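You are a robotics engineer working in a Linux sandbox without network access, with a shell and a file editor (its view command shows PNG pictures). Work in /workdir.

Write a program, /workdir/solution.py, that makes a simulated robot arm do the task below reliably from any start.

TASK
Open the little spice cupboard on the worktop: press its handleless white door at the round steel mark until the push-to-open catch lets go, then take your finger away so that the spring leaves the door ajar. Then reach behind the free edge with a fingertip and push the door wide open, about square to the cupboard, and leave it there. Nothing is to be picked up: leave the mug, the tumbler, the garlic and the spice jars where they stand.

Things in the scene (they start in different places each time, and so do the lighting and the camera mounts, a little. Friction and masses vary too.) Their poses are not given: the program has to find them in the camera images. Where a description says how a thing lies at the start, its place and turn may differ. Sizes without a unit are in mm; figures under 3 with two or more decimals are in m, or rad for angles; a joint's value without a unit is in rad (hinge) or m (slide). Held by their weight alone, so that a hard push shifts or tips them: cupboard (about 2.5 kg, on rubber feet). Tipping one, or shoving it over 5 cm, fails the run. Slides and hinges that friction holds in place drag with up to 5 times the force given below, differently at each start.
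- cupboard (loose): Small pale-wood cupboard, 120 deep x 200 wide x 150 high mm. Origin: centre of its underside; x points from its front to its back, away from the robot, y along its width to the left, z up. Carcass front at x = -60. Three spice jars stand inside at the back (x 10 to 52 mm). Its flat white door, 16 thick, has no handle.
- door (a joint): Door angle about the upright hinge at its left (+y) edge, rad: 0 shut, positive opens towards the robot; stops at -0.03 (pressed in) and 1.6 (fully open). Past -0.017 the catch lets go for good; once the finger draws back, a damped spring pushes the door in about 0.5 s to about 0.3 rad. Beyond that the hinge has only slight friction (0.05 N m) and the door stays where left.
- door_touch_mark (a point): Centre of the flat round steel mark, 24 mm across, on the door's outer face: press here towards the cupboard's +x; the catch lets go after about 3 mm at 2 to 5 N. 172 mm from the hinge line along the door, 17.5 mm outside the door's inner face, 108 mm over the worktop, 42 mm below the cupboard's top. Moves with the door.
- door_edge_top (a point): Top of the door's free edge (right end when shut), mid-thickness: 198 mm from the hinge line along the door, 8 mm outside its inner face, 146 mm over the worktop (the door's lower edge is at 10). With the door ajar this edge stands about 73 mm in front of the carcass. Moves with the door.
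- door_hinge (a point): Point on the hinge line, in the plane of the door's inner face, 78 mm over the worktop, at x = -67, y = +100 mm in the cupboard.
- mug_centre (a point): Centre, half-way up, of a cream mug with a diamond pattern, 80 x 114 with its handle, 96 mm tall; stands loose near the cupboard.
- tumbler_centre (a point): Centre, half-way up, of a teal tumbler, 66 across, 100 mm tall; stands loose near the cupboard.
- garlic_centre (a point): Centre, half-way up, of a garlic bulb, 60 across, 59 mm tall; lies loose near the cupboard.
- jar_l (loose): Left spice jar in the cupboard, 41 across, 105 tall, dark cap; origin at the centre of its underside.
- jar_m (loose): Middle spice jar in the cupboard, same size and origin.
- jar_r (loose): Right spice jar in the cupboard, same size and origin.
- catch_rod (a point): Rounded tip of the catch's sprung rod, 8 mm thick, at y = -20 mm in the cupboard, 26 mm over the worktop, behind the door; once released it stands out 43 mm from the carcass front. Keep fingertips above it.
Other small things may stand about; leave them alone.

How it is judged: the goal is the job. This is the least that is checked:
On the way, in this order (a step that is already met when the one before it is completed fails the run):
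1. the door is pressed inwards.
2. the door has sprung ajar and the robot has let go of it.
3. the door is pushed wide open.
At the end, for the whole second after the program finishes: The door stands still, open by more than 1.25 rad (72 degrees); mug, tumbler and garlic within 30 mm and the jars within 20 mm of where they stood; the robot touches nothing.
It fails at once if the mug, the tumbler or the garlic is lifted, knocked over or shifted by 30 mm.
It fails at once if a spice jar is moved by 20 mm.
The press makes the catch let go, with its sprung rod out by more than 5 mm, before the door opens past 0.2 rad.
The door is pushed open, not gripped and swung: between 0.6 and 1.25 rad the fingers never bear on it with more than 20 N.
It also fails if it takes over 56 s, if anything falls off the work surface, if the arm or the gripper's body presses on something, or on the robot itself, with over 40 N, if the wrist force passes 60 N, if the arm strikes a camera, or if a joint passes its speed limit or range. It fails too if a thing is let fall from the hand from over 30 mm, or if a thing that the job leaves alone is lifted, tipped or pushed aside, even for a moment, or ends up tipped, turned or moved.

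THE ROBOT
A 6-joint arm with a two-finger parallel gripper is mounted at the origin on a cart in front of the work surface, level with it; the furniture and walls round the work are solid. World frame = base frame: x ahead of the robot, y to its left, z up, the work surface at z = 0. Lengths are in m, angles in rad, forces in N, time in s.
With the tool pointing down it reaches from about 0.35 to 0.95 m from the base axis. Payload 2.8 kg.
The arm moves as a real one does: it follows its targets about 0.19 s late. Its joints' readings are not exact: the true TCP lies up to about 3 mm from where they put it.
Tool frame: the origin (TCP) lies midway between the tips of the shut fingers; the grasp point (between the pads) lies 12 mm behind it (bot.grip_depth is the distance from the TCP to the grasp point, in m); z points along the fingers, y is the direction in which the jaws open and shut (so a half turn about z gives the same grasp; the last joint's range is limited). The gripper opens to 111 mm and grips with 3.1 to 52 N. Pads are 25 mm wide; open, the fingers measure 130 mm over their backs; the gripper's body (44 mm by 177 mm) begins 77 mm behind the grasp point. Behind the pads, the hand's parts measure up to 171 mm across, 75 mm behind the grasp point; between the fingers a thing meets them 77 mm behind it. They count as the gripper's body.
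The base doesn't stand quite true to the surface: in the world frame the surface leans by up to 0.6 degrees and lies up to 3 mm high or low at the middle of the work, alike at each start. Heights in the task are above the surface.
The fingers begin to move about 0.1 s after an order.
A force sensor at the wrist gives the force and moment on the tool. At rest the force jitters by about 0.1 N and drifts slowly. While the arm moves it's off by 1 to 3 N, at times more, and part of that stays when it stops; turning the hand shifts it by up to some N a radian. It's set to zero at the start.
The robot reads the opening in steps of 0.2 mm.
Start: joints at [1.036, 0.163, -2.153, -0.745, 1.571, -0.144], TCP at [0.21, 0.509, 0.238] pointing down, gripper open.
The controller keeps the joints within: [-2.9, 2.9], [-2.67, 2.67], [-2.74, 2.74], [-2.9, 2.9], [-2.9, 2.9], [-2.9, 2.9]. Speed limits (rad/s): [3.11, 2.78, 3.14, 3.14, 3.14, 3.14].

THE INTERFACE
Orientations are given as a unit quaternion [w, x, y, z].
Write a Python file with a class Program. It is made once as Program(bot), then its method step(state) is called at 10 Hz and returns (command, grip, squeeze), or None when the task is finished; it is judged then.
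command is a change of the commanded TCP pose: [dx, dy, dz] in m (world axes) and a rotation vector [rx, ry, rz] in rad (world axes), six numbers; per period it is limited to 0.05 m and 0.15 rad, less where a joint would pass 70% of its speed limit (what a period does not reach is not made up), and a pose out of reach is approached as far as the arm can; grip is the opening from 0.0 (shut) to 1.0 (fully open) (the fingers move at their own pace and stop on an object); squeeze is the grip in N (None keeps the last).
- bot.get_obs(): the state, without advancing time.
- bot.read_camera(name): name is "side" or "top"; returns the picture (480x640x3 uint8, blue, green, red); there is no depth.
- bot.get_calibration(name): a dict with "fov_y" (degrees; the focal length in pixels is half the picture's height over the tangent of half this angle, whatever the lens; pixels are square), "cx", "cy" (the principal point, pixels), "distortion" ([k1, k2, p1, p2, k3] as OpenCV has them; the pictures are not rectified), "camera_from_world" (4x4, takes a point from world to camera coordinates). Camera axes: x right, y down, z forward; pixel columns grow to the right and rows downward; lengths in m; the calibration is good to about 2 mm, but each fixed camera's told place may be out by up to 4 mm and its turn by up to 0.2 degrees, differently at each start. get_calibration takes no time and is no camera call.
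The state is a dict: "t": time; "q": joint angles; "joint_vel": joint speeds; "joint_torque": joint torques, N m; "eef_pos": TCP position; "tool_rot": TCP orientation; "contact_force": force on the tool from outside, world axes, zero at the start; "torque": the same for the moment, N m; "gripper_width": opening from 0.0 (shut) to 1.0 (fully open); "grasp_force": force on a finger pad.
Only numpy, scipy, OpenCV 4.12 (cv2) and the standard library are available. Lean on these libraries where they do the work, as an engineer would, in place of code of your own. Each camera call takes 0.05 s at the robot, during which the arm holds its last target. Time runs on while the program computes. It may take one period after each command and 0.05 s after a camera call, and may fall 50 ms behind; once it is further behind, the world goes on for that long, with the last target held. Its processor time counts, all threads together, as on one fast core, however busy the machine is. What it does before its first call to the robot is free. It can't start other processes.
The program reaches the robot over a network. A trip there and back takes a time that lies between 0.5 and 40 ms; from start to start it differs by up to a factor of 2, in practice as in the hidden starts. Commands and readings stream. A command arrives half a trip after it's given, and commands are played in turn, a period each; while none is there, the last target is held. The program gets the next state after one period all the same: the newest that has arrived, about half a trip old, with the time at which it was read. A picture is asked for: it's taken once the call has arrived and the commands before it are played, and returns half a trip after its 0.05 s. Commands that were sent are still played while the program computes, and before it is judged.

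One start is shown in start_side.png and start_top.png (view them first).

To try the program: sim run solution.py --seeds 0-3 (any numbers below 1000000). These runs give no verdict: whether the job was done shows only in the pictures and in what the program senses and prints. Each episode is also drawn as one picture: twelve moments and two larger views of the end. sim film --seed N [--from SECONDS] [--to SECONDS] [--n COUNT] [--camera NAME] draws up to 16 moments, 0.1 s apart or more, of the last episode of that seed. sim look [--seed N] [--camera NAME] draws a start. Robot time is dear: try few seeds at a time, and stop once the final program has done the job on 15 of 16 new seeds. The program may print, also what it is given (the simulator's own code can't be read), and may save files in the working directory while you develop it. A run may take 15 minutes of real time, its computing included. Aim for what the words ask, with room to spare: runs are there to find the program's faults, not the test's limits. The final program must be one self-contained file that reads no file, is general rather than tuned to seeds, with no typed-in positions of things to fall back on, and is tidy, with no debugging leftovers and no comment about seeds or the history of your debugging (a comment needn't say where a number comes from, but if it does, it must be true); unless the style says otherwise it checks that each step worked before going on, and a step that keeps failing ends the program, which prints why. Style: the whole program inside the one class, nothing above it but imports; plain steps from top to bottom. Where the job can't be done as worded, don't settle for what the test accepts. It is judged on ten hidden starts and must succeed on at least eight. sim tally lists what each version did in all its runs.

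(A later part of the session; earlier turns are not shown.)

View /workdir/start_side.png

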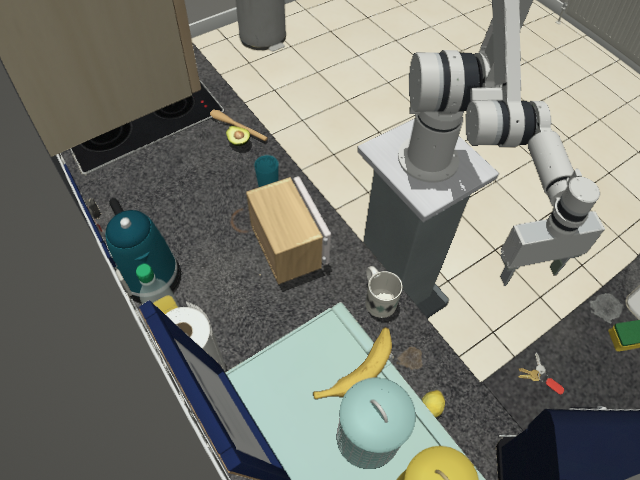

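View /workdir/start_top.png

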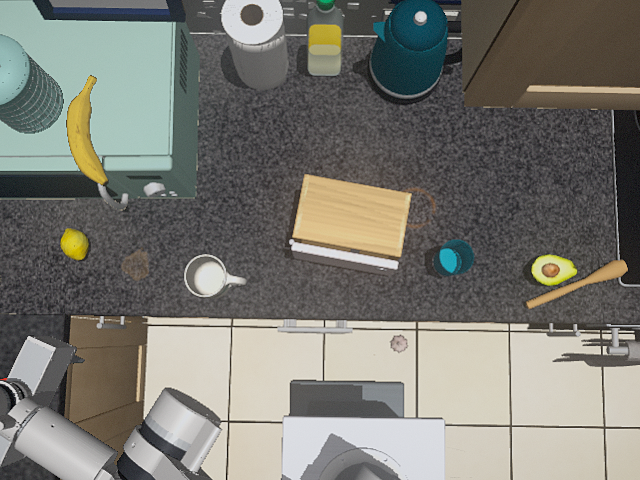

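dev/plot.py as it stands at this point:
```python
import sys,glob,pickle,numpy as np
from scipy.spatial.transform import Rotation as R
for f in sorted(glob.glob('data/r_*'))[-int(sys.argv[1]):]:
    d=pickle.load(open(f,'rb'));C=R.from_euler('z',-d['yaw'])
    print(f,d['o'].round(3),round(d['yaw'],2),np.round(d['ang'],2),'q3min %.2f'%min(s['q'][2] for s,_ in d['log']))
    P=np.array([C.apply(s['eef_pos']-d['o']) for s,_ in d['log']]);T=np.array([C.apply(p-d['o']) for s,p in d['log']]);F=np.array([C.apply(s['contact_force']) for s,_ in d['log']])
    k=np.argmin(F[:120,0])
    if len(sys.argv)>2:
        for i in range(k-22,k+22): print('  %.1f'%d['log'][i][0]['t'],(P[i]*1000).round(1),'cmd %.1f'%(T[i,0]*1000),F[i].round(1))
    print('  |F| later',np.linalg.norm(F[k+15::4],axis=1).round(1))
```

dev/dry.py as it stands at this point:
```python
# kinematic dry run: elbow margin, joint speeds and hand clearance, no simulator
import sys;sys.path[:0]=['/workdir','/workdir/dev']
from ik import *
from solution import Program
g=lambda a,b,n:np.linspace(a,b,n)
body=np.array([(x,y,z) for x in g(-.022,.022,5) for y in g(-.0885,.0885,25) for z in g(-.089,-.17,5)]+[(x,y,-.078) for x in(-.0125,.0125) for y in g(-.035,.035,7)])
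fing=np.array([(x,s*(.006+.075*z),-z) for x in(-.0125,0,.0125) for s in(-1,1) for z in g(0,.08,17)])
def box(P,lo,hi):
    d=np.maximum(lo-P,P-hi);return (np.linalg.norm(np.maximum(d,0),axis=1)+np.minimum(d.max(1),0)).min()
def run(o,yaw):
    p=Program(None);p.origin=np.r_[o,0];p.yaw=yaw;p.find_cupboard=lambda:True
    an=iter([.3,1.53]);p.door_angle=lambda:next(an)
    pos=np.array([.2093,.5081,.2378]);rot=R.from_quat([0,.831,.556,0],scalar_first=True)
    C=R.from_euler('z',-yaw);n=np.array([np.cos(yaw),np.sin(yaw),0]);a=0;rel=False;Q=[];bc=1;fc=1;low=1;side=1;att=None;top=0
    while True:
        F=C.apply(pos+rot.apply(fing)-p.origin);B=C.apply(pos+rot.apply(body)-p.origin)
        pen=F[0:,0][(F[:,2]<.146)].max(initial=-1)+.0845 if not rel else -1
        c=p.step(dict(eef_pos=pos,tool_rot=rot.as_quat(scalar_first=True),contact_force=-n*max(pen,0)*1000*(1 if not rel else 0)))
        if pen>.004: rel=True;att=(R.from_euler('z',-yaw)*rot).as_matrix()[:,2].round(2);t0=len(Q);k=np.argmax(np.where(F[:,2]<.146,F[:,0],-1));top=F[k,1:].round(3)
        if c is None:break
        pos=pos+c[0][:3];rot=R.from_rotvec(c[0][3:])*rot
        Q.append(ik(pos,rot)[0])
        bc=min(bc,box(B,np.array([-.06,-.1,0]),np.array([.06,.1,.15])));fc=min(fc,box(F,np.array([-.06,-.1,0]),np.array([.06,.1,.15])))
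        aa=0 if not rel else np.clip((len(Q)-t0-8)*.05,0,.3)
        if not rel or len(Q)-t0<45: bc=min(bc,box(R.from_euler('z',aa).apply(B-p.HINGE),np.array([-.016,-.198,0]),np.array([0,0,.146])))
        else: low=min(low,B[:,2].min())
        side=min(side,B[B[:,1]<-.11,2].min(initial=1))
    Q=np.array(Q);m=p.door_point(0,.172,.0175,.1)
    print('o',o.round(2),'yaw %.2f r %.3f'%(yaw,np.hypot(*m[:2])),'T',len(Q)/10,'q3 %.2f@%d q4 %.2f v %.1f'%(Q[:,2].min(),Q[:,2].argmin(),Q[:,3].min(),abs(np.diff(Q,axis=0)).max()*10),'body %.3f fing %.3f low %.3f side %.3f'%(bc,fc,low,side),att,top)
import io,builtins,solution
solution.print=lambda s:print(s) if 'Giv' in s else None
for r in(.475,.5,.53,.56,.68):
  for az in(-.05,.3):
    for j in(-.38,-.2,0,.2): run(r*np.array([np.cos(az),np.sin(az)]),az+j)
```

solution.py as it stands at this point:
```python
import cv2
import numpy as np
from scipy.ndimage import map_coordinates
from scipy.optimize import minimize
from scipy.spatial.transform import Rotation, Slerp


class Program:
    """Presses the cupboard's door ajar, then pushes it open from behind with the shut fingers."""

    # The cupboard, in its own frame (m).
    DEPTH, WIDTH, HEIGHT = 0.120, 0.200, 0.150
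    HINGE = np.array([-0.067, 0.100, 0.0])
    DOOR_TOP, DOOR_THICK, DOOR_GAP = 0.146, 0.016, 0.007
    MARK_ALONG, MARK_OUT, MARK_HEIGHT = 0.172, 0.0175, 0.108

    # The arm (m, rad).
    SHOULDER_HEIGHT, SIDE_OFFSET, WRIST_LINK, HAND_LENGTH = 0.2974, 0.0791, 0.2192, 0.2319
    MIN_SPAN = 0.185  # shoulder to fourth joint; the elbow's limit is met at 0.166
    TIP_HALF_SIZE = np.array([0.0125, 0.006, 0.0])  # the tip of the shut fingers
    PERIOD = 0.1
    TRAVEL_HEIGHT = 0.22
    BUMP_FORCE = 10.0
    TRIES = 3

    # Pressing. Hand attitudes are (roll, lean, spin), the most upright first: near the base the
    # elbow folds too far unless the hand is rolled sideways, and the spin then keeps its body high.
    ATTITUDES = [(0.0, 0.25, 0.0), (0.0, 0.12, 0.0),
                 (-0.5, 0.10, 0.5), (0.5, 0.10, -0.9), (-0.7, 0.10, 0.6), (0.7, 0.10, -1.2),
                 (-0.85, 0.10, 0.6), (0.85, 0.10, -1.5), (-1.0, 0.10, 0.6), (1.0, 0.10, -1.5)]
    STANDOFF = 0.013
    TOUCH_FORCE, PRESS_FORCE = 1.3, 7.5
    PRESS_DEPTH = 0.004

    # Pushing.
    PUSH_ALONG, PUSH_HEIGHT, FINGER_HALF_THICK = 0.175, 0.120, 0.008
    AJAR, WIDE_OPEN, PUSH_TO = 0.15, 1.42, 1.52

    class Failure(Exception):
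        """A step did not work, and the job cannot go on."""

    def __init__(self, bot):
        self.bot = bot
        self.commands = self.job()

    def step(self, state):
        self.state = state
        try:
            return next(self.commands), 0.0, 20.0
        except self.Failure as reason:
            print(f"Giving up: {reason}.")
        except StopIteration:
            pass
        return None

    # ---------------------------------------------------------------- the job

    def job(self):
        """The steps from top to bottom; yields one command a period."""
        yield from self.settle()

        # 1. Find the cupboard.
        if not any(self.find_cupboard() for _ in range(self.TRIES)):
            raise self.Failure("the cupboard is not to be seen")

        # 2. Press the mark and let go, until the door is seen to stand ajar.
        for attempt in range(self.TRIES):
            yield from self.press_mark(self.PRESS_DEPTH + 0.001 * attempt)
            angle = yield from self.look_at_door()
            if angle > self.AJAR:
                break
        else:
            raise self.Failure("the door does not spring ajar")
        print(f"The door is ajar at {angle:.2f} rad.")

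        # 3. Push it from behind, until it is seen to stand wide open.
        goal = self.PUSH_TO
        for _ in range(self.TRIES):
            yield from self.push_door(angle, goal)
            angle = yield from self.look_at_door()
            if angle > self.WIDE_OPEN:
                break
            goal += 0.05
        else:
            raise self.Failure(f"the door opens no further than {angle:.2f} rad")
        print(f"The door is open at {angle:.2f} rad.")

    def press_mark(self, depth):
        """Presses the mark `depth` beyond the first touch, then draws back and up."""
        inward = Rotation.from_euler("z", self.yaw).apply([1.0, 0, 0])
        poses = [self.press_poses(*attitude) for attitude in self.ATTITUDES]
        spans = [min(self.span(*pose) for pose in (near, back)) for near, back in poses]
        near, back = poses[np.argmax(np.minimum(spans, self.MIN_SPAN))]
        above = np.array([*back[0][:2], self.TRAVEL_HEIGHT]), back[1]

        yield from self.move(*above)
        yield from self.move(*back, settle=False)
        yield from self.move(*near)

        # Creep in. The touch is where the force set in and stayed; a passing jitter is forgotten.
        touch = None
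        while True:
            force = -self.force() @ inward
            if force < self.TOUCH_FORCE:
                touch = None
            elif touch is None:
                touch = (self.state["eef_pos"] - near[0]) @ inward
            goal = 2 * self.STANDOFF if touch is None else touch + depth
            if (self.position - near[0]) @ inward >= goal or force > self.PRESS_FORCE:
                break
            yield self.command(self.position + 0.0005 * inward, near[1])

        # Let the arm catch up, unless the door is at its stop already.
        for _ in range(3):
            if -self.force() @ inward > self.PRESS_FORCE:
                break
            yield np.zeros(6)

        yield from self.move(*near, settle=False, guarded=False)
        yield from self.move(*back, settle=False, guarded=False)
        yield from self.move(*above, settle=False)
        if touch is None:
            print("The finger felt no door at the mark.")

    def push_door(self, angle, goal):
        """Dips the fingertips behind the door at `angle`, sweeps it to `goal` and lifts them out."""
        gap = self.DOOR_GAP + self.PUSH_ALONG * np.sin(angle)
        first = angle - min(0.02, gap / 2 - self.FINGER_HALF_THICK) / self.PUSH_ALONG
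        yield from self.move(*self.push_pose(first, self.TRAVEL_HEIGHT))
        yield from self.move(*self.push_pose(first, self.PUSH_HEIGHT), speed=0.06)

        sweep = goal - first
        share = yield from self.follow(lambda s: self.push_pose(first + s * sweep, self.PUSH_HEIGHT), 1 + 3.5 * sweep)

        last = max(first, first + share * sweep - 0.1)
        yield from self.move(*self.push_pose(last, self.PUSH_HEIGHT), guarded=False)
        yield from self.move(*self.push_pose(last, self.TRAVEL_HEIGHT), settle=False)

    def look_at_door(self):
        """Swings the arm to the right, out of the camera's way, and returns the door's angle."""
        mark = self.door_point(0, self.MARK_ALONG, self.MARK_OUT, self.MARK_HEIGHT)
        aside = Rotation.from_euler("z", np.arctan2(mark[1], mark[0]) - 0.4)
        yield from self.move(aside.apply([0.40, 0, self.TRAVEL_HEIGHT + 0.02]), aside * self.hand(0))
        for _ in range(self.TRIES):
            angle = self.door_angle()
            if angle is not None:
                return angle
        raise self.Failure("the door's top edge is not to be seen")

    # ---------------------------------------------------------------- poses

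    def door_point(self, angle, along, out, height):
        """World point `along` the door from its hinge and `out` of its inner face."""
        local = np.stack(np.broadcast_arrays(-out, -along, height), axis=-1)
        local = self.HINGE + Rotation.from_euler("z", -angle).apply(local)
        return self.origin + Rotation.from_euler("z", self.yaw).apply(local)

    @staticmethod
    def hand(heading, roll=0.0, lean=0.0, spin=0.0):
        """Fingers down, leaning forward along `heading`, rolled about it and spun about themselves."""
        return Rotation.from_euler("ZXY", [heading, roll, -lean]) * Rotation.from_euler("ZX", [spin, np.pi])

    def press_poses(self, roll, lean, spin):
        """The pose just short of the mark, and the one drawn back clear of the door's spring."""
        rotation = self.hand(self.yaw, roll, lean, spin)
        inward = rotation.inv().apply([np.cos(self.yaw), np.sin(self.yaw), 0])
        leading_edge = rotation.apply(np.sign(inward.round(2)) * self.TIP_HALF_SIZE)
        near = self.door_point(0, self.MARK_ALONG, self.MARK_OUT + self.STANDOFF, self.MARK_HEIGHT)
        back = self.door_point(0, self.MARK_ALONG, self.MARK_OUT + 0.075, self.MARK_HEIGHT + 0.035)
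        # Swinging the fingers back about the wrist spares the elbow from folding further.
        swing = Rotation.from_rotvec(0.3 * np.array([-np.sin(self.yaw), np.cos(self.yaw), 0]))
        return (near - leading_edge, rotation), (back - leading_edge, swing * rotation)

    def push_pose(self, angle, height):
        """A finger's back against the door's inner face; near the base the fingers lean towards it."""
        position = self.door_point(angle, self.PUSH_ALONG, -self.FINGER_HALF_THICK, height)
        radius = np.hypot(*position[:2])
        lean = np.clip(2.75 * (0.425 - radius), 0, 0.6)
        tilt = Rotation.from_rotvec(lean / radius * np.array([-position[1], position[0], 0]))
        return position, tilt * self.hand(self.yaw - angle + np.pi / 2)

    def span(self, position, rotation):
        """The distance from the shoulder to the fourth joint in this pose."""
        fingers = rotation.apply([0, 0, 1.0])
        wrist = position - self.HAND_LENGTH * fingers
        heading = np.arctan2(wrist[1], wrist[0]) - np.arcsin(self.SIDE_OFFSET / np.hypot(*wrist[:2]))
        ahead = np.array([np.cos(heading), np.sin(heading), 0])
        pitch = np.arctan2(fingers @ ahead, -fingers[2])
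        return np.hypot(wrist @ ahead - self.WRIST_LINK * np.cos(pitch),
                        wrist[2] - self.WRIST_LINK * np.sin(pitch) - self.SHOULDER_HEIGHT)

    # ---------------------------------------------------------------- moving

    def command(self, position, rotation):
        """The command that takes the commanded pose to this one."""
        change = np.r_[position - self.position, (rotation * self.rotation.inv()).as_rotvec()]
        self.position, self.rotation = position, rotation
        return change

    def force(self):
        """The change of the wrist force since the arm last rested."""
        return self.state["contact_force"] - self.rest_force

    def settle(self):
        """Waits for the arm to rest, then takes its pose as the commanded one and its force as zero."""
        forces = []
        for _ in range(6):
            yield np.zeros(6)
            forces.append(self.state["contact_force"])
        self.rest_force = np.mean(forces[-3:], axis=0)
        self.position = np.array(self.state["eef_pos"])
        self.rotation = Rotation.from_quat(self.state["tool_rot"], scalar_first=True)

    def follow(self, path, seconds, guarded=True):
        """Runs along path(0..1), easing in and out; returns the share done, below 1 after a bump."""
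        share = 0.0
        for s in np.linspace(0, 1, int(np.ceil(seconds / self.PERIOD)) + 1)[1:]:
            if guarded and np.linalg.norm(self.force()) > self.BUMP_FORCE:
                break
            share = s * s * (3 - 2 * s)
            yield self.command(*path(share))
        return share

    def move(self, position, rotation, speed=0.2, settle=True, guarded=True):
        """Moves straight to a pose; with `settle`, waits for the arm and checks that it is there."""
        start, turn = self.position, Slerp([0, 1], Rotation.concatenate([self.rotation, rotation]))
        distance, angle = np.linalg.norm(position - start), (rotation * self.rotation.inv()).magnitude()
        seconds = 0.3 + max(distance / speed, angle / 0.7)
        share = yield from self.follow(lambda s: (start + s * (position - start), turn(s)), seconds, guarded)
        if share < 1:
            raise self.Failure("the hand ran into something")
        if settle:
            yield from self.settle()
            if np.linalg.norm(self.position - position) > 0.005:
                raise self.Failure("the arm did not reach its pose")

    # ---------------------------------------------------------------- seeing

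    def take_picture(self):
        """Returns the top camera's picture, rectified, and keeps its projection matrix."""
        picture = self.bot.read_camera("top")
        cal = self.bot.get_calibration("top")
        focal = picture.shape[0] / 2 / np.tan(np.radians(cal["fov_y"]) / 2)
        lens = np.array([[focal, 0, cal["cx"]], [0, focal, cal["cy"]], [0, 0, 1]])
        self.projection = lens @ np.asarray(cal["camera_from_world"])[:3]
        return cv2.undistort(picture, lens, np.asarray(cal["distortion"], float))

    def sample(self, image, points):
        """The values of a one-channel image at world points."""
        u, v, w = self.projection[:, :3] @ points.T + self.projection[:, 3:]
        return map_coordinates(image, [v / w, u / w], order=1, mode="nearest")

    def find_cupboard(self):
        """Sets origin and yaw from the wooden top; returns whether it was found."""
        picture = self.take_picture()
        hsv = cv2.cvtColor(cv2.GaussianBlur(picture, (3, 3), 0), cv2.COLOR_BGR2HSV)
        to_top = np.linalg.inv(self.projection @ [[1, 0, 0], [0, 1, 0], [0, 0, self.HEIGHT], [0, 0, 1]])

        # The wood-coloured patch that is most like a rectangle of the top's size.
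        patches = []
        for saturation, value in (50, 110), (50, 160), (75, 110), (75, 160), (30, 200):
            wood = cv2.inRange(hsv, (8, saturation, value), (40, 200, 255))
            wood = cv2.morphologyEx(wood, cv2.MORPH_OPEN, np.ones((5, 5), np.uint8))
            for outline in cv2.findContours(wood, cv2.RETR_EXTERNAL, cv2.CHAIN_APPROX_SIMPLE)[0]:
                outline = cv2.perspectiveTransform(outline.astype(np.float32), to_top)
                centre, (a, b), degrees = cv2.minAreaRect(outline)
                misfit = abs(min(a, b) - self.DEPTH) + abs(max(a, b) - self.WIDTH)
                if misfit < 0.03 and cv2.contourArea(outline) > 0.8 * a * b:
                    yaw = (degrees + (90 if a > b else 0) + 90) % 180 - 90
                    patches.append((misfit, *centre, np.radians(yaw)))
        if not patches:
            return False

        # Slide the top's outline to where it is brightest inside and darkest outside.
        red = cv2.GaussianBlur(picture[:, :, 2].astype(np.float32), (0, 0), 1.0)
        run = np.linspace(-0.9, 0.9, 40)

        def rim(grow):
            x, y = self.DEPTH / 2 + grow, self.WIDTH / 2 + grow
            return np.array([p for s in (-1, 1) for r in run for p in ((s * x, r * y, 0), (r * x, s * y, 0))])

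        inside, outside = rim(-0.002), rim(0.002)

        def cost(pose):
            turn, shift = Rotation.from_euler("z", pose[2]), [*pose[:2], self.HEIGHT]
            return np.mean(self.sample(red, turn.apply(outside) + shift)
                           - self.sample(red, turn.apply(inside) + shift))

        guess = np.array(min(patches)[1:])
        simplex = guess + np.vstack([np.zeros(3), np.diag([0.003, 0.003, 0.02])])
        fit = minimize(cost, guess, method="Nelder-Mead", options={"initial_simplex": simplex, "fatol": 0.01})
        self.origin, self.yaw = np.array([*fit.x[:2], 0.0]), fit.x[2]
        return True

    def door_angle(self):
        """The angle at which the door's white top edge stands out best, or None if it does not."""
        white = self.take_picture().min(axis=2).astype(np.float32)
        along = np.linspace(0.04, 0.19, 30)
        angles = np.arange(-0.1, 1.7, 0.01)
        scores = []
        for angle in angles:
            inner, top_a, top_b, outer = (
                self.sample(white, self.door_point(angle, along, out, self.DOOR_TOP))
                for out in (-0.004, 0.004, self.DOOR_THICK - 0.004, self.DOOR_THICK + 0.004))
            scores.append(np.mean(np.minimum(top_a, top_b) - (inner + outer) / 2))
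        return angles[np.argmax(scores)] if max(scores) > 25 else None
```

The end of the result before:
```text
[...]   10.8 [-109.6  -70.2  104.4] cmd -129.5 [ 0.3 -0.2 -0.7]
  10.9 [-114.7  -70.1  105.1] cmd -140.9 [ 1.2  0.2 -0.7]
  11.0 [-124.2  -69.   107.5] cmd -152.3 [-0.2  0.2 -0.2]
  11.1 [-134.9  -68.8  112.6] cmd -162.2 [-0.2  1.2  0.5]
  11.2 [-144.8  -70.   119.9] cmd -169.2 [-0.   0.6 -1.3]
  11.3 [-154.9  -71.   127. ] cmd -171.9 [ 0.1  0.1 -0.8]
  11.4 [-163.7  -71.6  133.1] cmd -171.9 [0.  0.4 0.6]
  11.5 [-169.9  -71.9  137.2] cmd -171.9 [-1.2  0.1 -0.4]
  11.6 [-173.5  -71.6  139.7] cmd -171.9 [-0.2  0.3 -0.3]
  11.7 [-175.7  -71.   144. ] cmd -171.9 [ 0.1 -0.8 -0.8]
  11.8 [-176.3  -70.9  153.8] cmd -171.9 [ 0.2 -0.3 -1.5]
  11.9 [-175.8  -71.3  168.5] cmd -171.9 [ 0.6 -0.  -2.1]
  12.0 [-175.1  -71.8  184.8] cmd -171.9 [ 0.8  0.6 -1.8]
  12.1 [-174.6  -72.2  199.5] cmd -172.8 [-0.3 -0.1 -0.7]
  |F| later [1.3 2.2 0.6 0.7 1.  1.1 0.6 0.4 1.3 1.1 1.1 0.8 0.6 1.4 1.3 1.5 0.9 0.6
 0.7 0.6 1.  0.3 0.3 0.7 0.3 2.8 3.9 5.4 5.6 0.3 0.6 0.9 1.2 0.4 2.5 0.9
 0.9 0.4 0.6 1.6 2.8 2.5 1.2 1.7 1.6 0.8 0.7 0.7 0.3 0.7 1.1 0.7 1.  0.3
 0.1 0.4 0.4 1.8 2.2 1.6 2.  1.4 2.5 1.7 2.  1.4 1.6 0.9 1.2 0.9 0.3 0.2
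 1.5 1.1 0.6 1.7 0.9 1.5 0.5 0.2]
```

```bash
cd /workdir; python3 - <<'E'
s=open('solution.py').read()
def rep(a,b):
    global s
    assert s.count(a)==1,a
    s=s.replace(a,b)
rep('''            force = -self.force() @ inward
            if force <''','''            force = -self.force() @ inward
            travel = (self.state["eef_pos"] - near[0]) @ inward
            if force <''')
rep('''touch = (self.state["eef_pos"] - near[0]) @ inward
            goal''','''touch = travel
            goal''')
rep("if (self.position - near[0]) @ inward >= goal or","if travel >= goal or")
rep("PRESS_DEPTH = 0.004","PRESS_DEPTH = 0.0038  # past the touch; the arm's lag adds about 1.5 mm and its give takes back 1 mm")
rep('''        touch = None
        while True:
''','''        touch = None
        for _ in range(70):
''')
open('solution.py','w').write(s)
d=open('dev/dry.py').read()
d=d.replace("if not rel else -1","if not rel or len(Q)-t0<12 else -1").replace("*(1 if not rel else 0)","").replace("if pen>.004:","if pen>.004 and not rel:")
open('dev/dry.py','w').write(d)
E
python3 dev/dry.py | awk 'NR%4==1'
cat solution.py dev/tail.py > dev/logged.py; sim run dev/logged.py --seeds 24-27; python3 dev/plot.py 4 v | awk '/data/||/later/{print;n=0;next}{n++; if(n>10&&n<28)print}'
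```

```bash
cd /workdir; sim film --seed 25 --from 4 --to 14 --n 12 --camera top
```

```text
o [ 0.47 -0.02] yaw -0.43 r 0.372 T 30.9 q3 -2.65@264 q4 -1.03 v 1.1 body 0.009 fing 0.015 low 0.183 side 0.194 [ 0.1  -0.75 -0.66] [-0.072  0.108]
o [0.45 0.14] yaw -0.08 r 0.372 T 30.4 q3 -2.65@259 q4 -1.03 v 1.1 body 0.009 fing 0.015 low 0.183 side 0.194 [ 0.1  -0.75 -0.66] [-0.072  0.108]
o [ 0.5  -0.02] yaw -0.43 r 0.396 T 30.7 q3 -2.65@263 q4 -1.17 v 1.3 body 0.017 fing 0.018 low 0.188 side 0.198 [ 0.1  -0.64 -0.76] [-0.072  0.108]
o [0.48 0.15] yaw -0.08 r 0.396 T 30.2 q3 -2.65@258 q4 -1.17 v 1.3 body 0.017 fing 0.018 low 0.188 side 0.198 [ 0.1  -0.64 -0.76] [-0.072  0.108]
o [ 0.53 -0.03] yaw -0.43 r 0.426 T 30.4 q3 -2.65@234 q4 -1.35 v 1.4 body 0.023 fing 0.019 low 0.191 side 0.203 [ 0.1  -0.48 -0.87] [-0.072  0.108]
o [0.51 0.16] yaw -0.08 r 0.426 T 29.8 q3 -2.65@228 q4 -1.35 v 1.4 body 0.023 fing 0.019 low 0.191 side 0.203 [ 0.1  -0.48 -0.87] [-0.072  0.108]
o [ 0.56 -0.03] yaw -0.43 r 0.456 T 30.4 q3 -2.64@234 q4 -1.36 v 1.3 body 0.023 fing 0.019 low 0.194 side 0.206 [ 0.1  -0.48 -0.87] [-0.072  0.108]
o [0.53 0.17] yaw -0.08 r 0.456 T 29.8 q3 -2.64@228 q4 -1.36 v 1.3 body 0.023 fing 0.019 low 0.194 side 0.206 [ 0.1  -0.48 -0.87] [-0.072  0.108]
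o [ 0.68 -0.03] yaw -0.43 r 0.576 T 30.8 q3 -2.52@295 q4 -1.75 v 1.3 body 0.040 fing 0.019 low 0.198 side 0.186 [ 0.25 -0.   -0.97] [-0.066  0.108]
o [0.65 0.2 ] yaw -0.08 r 0.576 T 30.0 q3 -2.52@287 q4 -1.75 v 1.3 body 0.038 fing 0.019 low 0.198 side 0.186 [ 0.25 -0.   -0.97] [-0.066  0.108]
seed 24: ran (33.46 s, 0.06 s of it while the program computed)
  peaks (forces smoothed over 0.04 s; joint_speed as a share of its limit): {'wrist_N': 6.01, 'joint_speed': 0.43}
  printed:
    The door is ajar at 0.30 rad.
    The door is open at 1.57 rad.
seed 25: ran (33.47 s, 0.07 s of it while the program computed)
  peaks (forces smoothed over 0.04 s; joint_speed as a share of its limit): {'wrist_N': 5.26, 'joint_speed': 0.4}
  printed:
    The door is ajar at 0.29 rad.
    The door is open at 1.55 rad.
seed 26: ran (32.72 s, 0.12 s of it while the program computed)
  peaks (forces smoothed over 0.04 s; joint_speed as a share of its limit): {'wrist_N': 5.37, 'joint_speed': 0.41}
  printed:
    The door is ajar at 0.30 rad.
    The door is open at 1.56 rad.
seed 27: ran (31.96 s, 0.16 s of it while the program computed)
  peaks (forces smoothed over 0.04 s; joint_speed as a share of its limit): {'wrist_N': 6.59, 'joint_speed': 0.43}
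  printed:
    The door is ajar at 0.29 rad.
    The door is open at 1.54 rad.
seed 24 drawn, picture: /workdir/pics/film_12_24.png
seed 25 drawn, picture: /workdir/pics/film_12_25.png
seed 26 drawn, picture: /workdir/pics/film_12_26.png
seed 27 drawn, picture: /workdir/pics/film_12_27.png
4 run
data/r_17992175433.pkl [0.551 0.067 0.   ] -0.13 [0.29 1.54] q3min -2.65
  8.8 [-99.7 -73.4 107.1] cmd -97.4 [-2.1 -0.2  1.1]
  8.9 [-99.3 -73.4 107.1] cmd -96.9 [-3.2 -0.7  1.2]
  9.0 [-98.8 -73.5 107.1] cmd -96.4 [-3.2 -1.1  1.4]
  9.1 [-98.2 -73.4 107.1] cmd -95.9 [-3.5 -1.2  1.1]
  9.2 [-97.7 -73.5 107.1] cmd -95.4 [-4.1 -1.1  0.8]
  9.3 [-97.2 -73.5 107.1] cmd -94.9 [-4.3 -1.7  1.9]
  9.4 [-96.7 -73.5 107.1] cmd -94.4 [-4.3 -1.9  1.4]
  9.5 [-96.2 -73.5 107.1] cmd -93.9 [-4.1 -2.4  1.7]
  9.6 [-95.6 -73.5 107.2] cmd -93.9 [-4.4 -2.8  1.4]
  9.7 [-95.1 -73.6 107.2] cmd -93.9 [-3.9 -2.9  1.4]
  9.8 [-94.8 -73.5 107.2] cmd -93.9 [-5.5 -3.3  2.2]
  9.9 [-94.8 -73.6 107.1] cmd -96.7 [-5.7 -3.4  2.3]
  10.0 [-94.8 -73.6 107.1] cmd -102.6 [-6.  -3.4  2.6]
  10.1 [-94.8 -73.6 107.1] cmd -108.6 [-5.8 -3.   2.8]
  10.2 [-95.9 -73.7 106.6] cmd -111.3 [-1.3  0.4  0.2]
  10.3 [-101.7  -75.   105.6] cmd -113.9 [-0.3  0.3  1.2]
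  10.4 [-107.9  -76.2  104.3] cmd -121.0 [-0.   0.7 -0.2]
  |F| later [1.3 0.9 2.  1.4 1.2 0.6 0.2 0.5 1.4 1.6 1.4 1.6 1.3 1.9 0.4 0.4 0.7 0.3
data/r_17992175439.pkl [0.631 0.152 0.   ] 0.08 [0.3  1.56] q3min -2.60
  9.6 [-94.6 -72.  104.6] cmd -92.8 [-0.   0.3 -0.2]
  9.7 [-94.1 -72.  104.5] cmd -92.3 [-0.2  0.1 -0.1]
  9.8 [-93.6 -72.  104.5] cmd -91.8 [0.1 0.1 0.2]
  9.9 [-93.2 -72.  104.5] cmd -91.3 [-1.8  0.2  0.4]
  10.0 [-92.8 -72.1 104.5] cmd -90.8 [-2.4  0.4  0.7]
  10.1 [-92.3 -72.1 104.5] cmd -90.3 [-3.1  0.1  0.8]
  10.2 [-91.8 -72.2 104.6] cmd -89.8 [-3.3 -0.3  0.6]
  10.3 [-91.3 -72.2 104.6] cmd -89.3 [-3.8 -0.3 -0.2]
  10.4 [-90.7 -72.2 104.7] cmd -88.8 [-3.5 -1.  -0.6]
  10.5 [-90.3 -72.2 104.7] cmd -88.3 [-4.4 -0.6 -0.7]
  10.6 [-89.7 -72.3 104.7] cmd -87.8 [-4.8 -0.3 -1.3]
  10.7 [-89.2 -72.2 104.8] cmd -87.8 [-4.2 -0.7 -1.9]
  10.8 [-88.7 -72.3 104.8] cmd -87.8 [-4.8 -0.9 -3.2]
  10.9 [-88.4 -72.3 104.7] cmd -87.8 [-4.2 -1.1 -1.5]
  11.0 [-88.1 -72.3 104.6] cmd -90.1 [-4.6 -1.4 -0.3]
  11.1 [-88.1 -72.3 104.7] cmd -95.5 [-4.6 -1.2 -0.6]
  11.2 [-88.1 -72.3 104.7] cmd -101.9 [-4.7 -1.4 -0.7]
  |F| later [1.4 1.5 1.5 1.4 0.6 2.5 0.4 0.2 0.8 1.7 1.2 1.9 1.4 1.  1.1 0.5 0.3 1.2
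data/r_17992175460.pkl [ 0.517 -0.045  0.   ] -0.4 [0.29 1.55] q3min -2.65
  10.2 [-94.1 -74.5 108.2] cmd -91.8 [-2.5 -0.2  1.2]
  10.3 [-93.6 -74.6 108.2] cmd -91.3 [-3.8  0.4  1.7]
  10.4 [-93.1 -74.6 108.2] cmd -90.8 [-3.6 -0.1  1.7]
  10.5 [-92.6 -74.6 108.2] cmd -90.3 [-4.  -0.9  1.8]
  10.6 [-92.  -74.7 108.3] cmd -89.8 [-4.5 -1.3  1.1]
  10.7 [-91.6 -74.7 108.3] cmd -89.3 [-4.8 -1.6  1.8]
  10.8 [-91.1 -74.7 108.2] cmd -88.8 [-4.7 -2.1  1.9]
  10.9 [-90.5 -74.7 108.3] cmd -88.8 [-4.7 -1.9  2. ]
  11.0 [-90.  -74.7 108.3] cmd -88.8 [-4.8 -2.4  1.7]
  11.1 [-89.7 -74.7 108.3] cmd -88.8 [-4.8 -2.7  1.4]
  11.2 [-89.6 -74.7 108.3] cmd -91.2 [-4.8 -2.6  1.6]
  11.3 [-89.5 -74.7 108.3] cmd -96.7 [-4.9 -2.8  1.5]
  11.4 [-89.6 -74.7 108.3] cmd -103.3 [-4.9 -2.6  1.7]
  11.5 [-89.9 -74.8 108.1] cmd -108.8 [-1.1  0.3  1.9]
  11.6 [-96.1 -77.  105.9] cmd -111.1 [ 0.5 -0.8  1.5]
  11.7 [-103.5  -77.6  105.6] cmd -113.8 [-0.4  0.3  0.6]
  11.8 [-108.   -76.5  107.1] cmd -120.8 [-0.2  0.1  0.6]
  |F| later [0.4 0.9 1.3 1.2 1.6 1.1 0.7 0.6 0.3 0.7 1.  1.6 0.8 1.3 0.2 0.4 0.8 1.
data/r_17992175477.pkl [0.536 0.007 0.   ] -0.3 [0.3  1.57] q3min -2.65
  10.3 [-92.6 -73.4 107.1] cmd -90.5 [-0.3 -0.1  0.2]
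  10.4 [-92.1 -73.4 107.1] cmd -90.0 [-1.1  0.2  0. ]
  10.5 [-91.8 -73.4 107. ] cmd -89.5 [-2.3  0.1  0.6]
  10.6 [-91.3 -73.4 107. ] cmd -89.0 [-3.2 -0.2  1.4]
  10.7 [-90.9 -73.4 107. ] cmd -88.5 [-4.1 -0.3  1.8]
  10.8 [-90.3 -73.5 107. ] cmd -88.0 [-3.9 -0.9  2. ]
  10.9 [-89.8 -73.5 107. ] cmd -87.5 [-3.8 -1.2  1.7]
  11.0 [-89.3 -73.5 107. ] cmd -87.0 [-4.3 -1.3  2.1]
  11.1 [-88.8 -73.5 107. ] cmd -86.5 [-5.1 -1.6  2.1]
  11.2 [-88.3 -73.5 107. ] cmd -86.0 [-4.9 -2.1  2.5]
  11.3 [-87.8 -73.6 107. ] cmd -86.0 [-5.  -2.6  1.9]
  11.4 [-87.3 -73.6 107. ] cmd -86.0 [-4.9 -2.6  2.5]
  11.5 [-87.  -73.6 107. ] cmd -86.0 [-5.2 -2.7  2.4]
  11.6 [-86.8 -73.6 107. ] cmd -88.6 [-4.9 -3.   2.7]
  11.7 [-86.8 -73.6 107. ] cmd -94.9 [-4.8 -3.1  2.5]
  11.8 [-86.8 -73.6 107. ] cmd -102.4 [-4.7 -2.9  2.7]
  11.9 [-87.9 -73.8 106.5] cmd -108.6 [0.9 0.3 0.3]
  |F| later [1.4 2.1 0.6 2.4 1.9 2.1 0.8 0.3 0.5 1.  1.1 3.  1.3 1.2 1.  0.2 0.5 1.6
```

```text
picture: /workdir/pics/part_0_25.png
```

View /workdir/pics/part_0_25.png

```bash
cd /workdir; cat > dev/ends.py <<'E'
import sys,glob,pickle,numpy as np,cv2
sys.path.insert(0,'.')
from solution import Program
out=[]
for f in sorted(glob.glob('data/r_*'))[-int(sys.argv[1]):]:
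    d=pickle.load(open(f,'rb'));p=Program(None);p.origin,p.yaw=d['o'],d['yaw'];row=[]
    for (I,P,t),a in zip(d['pics'][-2:],d['ang'][-2:]):
        I=cv2.addWeighted(I,.65,d['pics'][0][0],.35,0);I=cv2.resize(I,None,fx=1.5,fy=1.5)
        for al in(0,.2):
            u=P@np.r_[p.door_point(a,al,.008,.146),1];cv2.circle(I,(round(1.5*u[0]/u[2]),round(1.5*u[1]/u[2])),2,(0,0,255),-1)
        row.append(I[150:560,180:780])
    out+=row if len(sys.argv)>2 else row[1:]
cv2.imwrite('m.png',np.vstack([np.hstack(out[i:i+4]) for i in range(0,len(out),4)]))
E
python3 dev/ends.py 4 both
```

View /workdir/m.png

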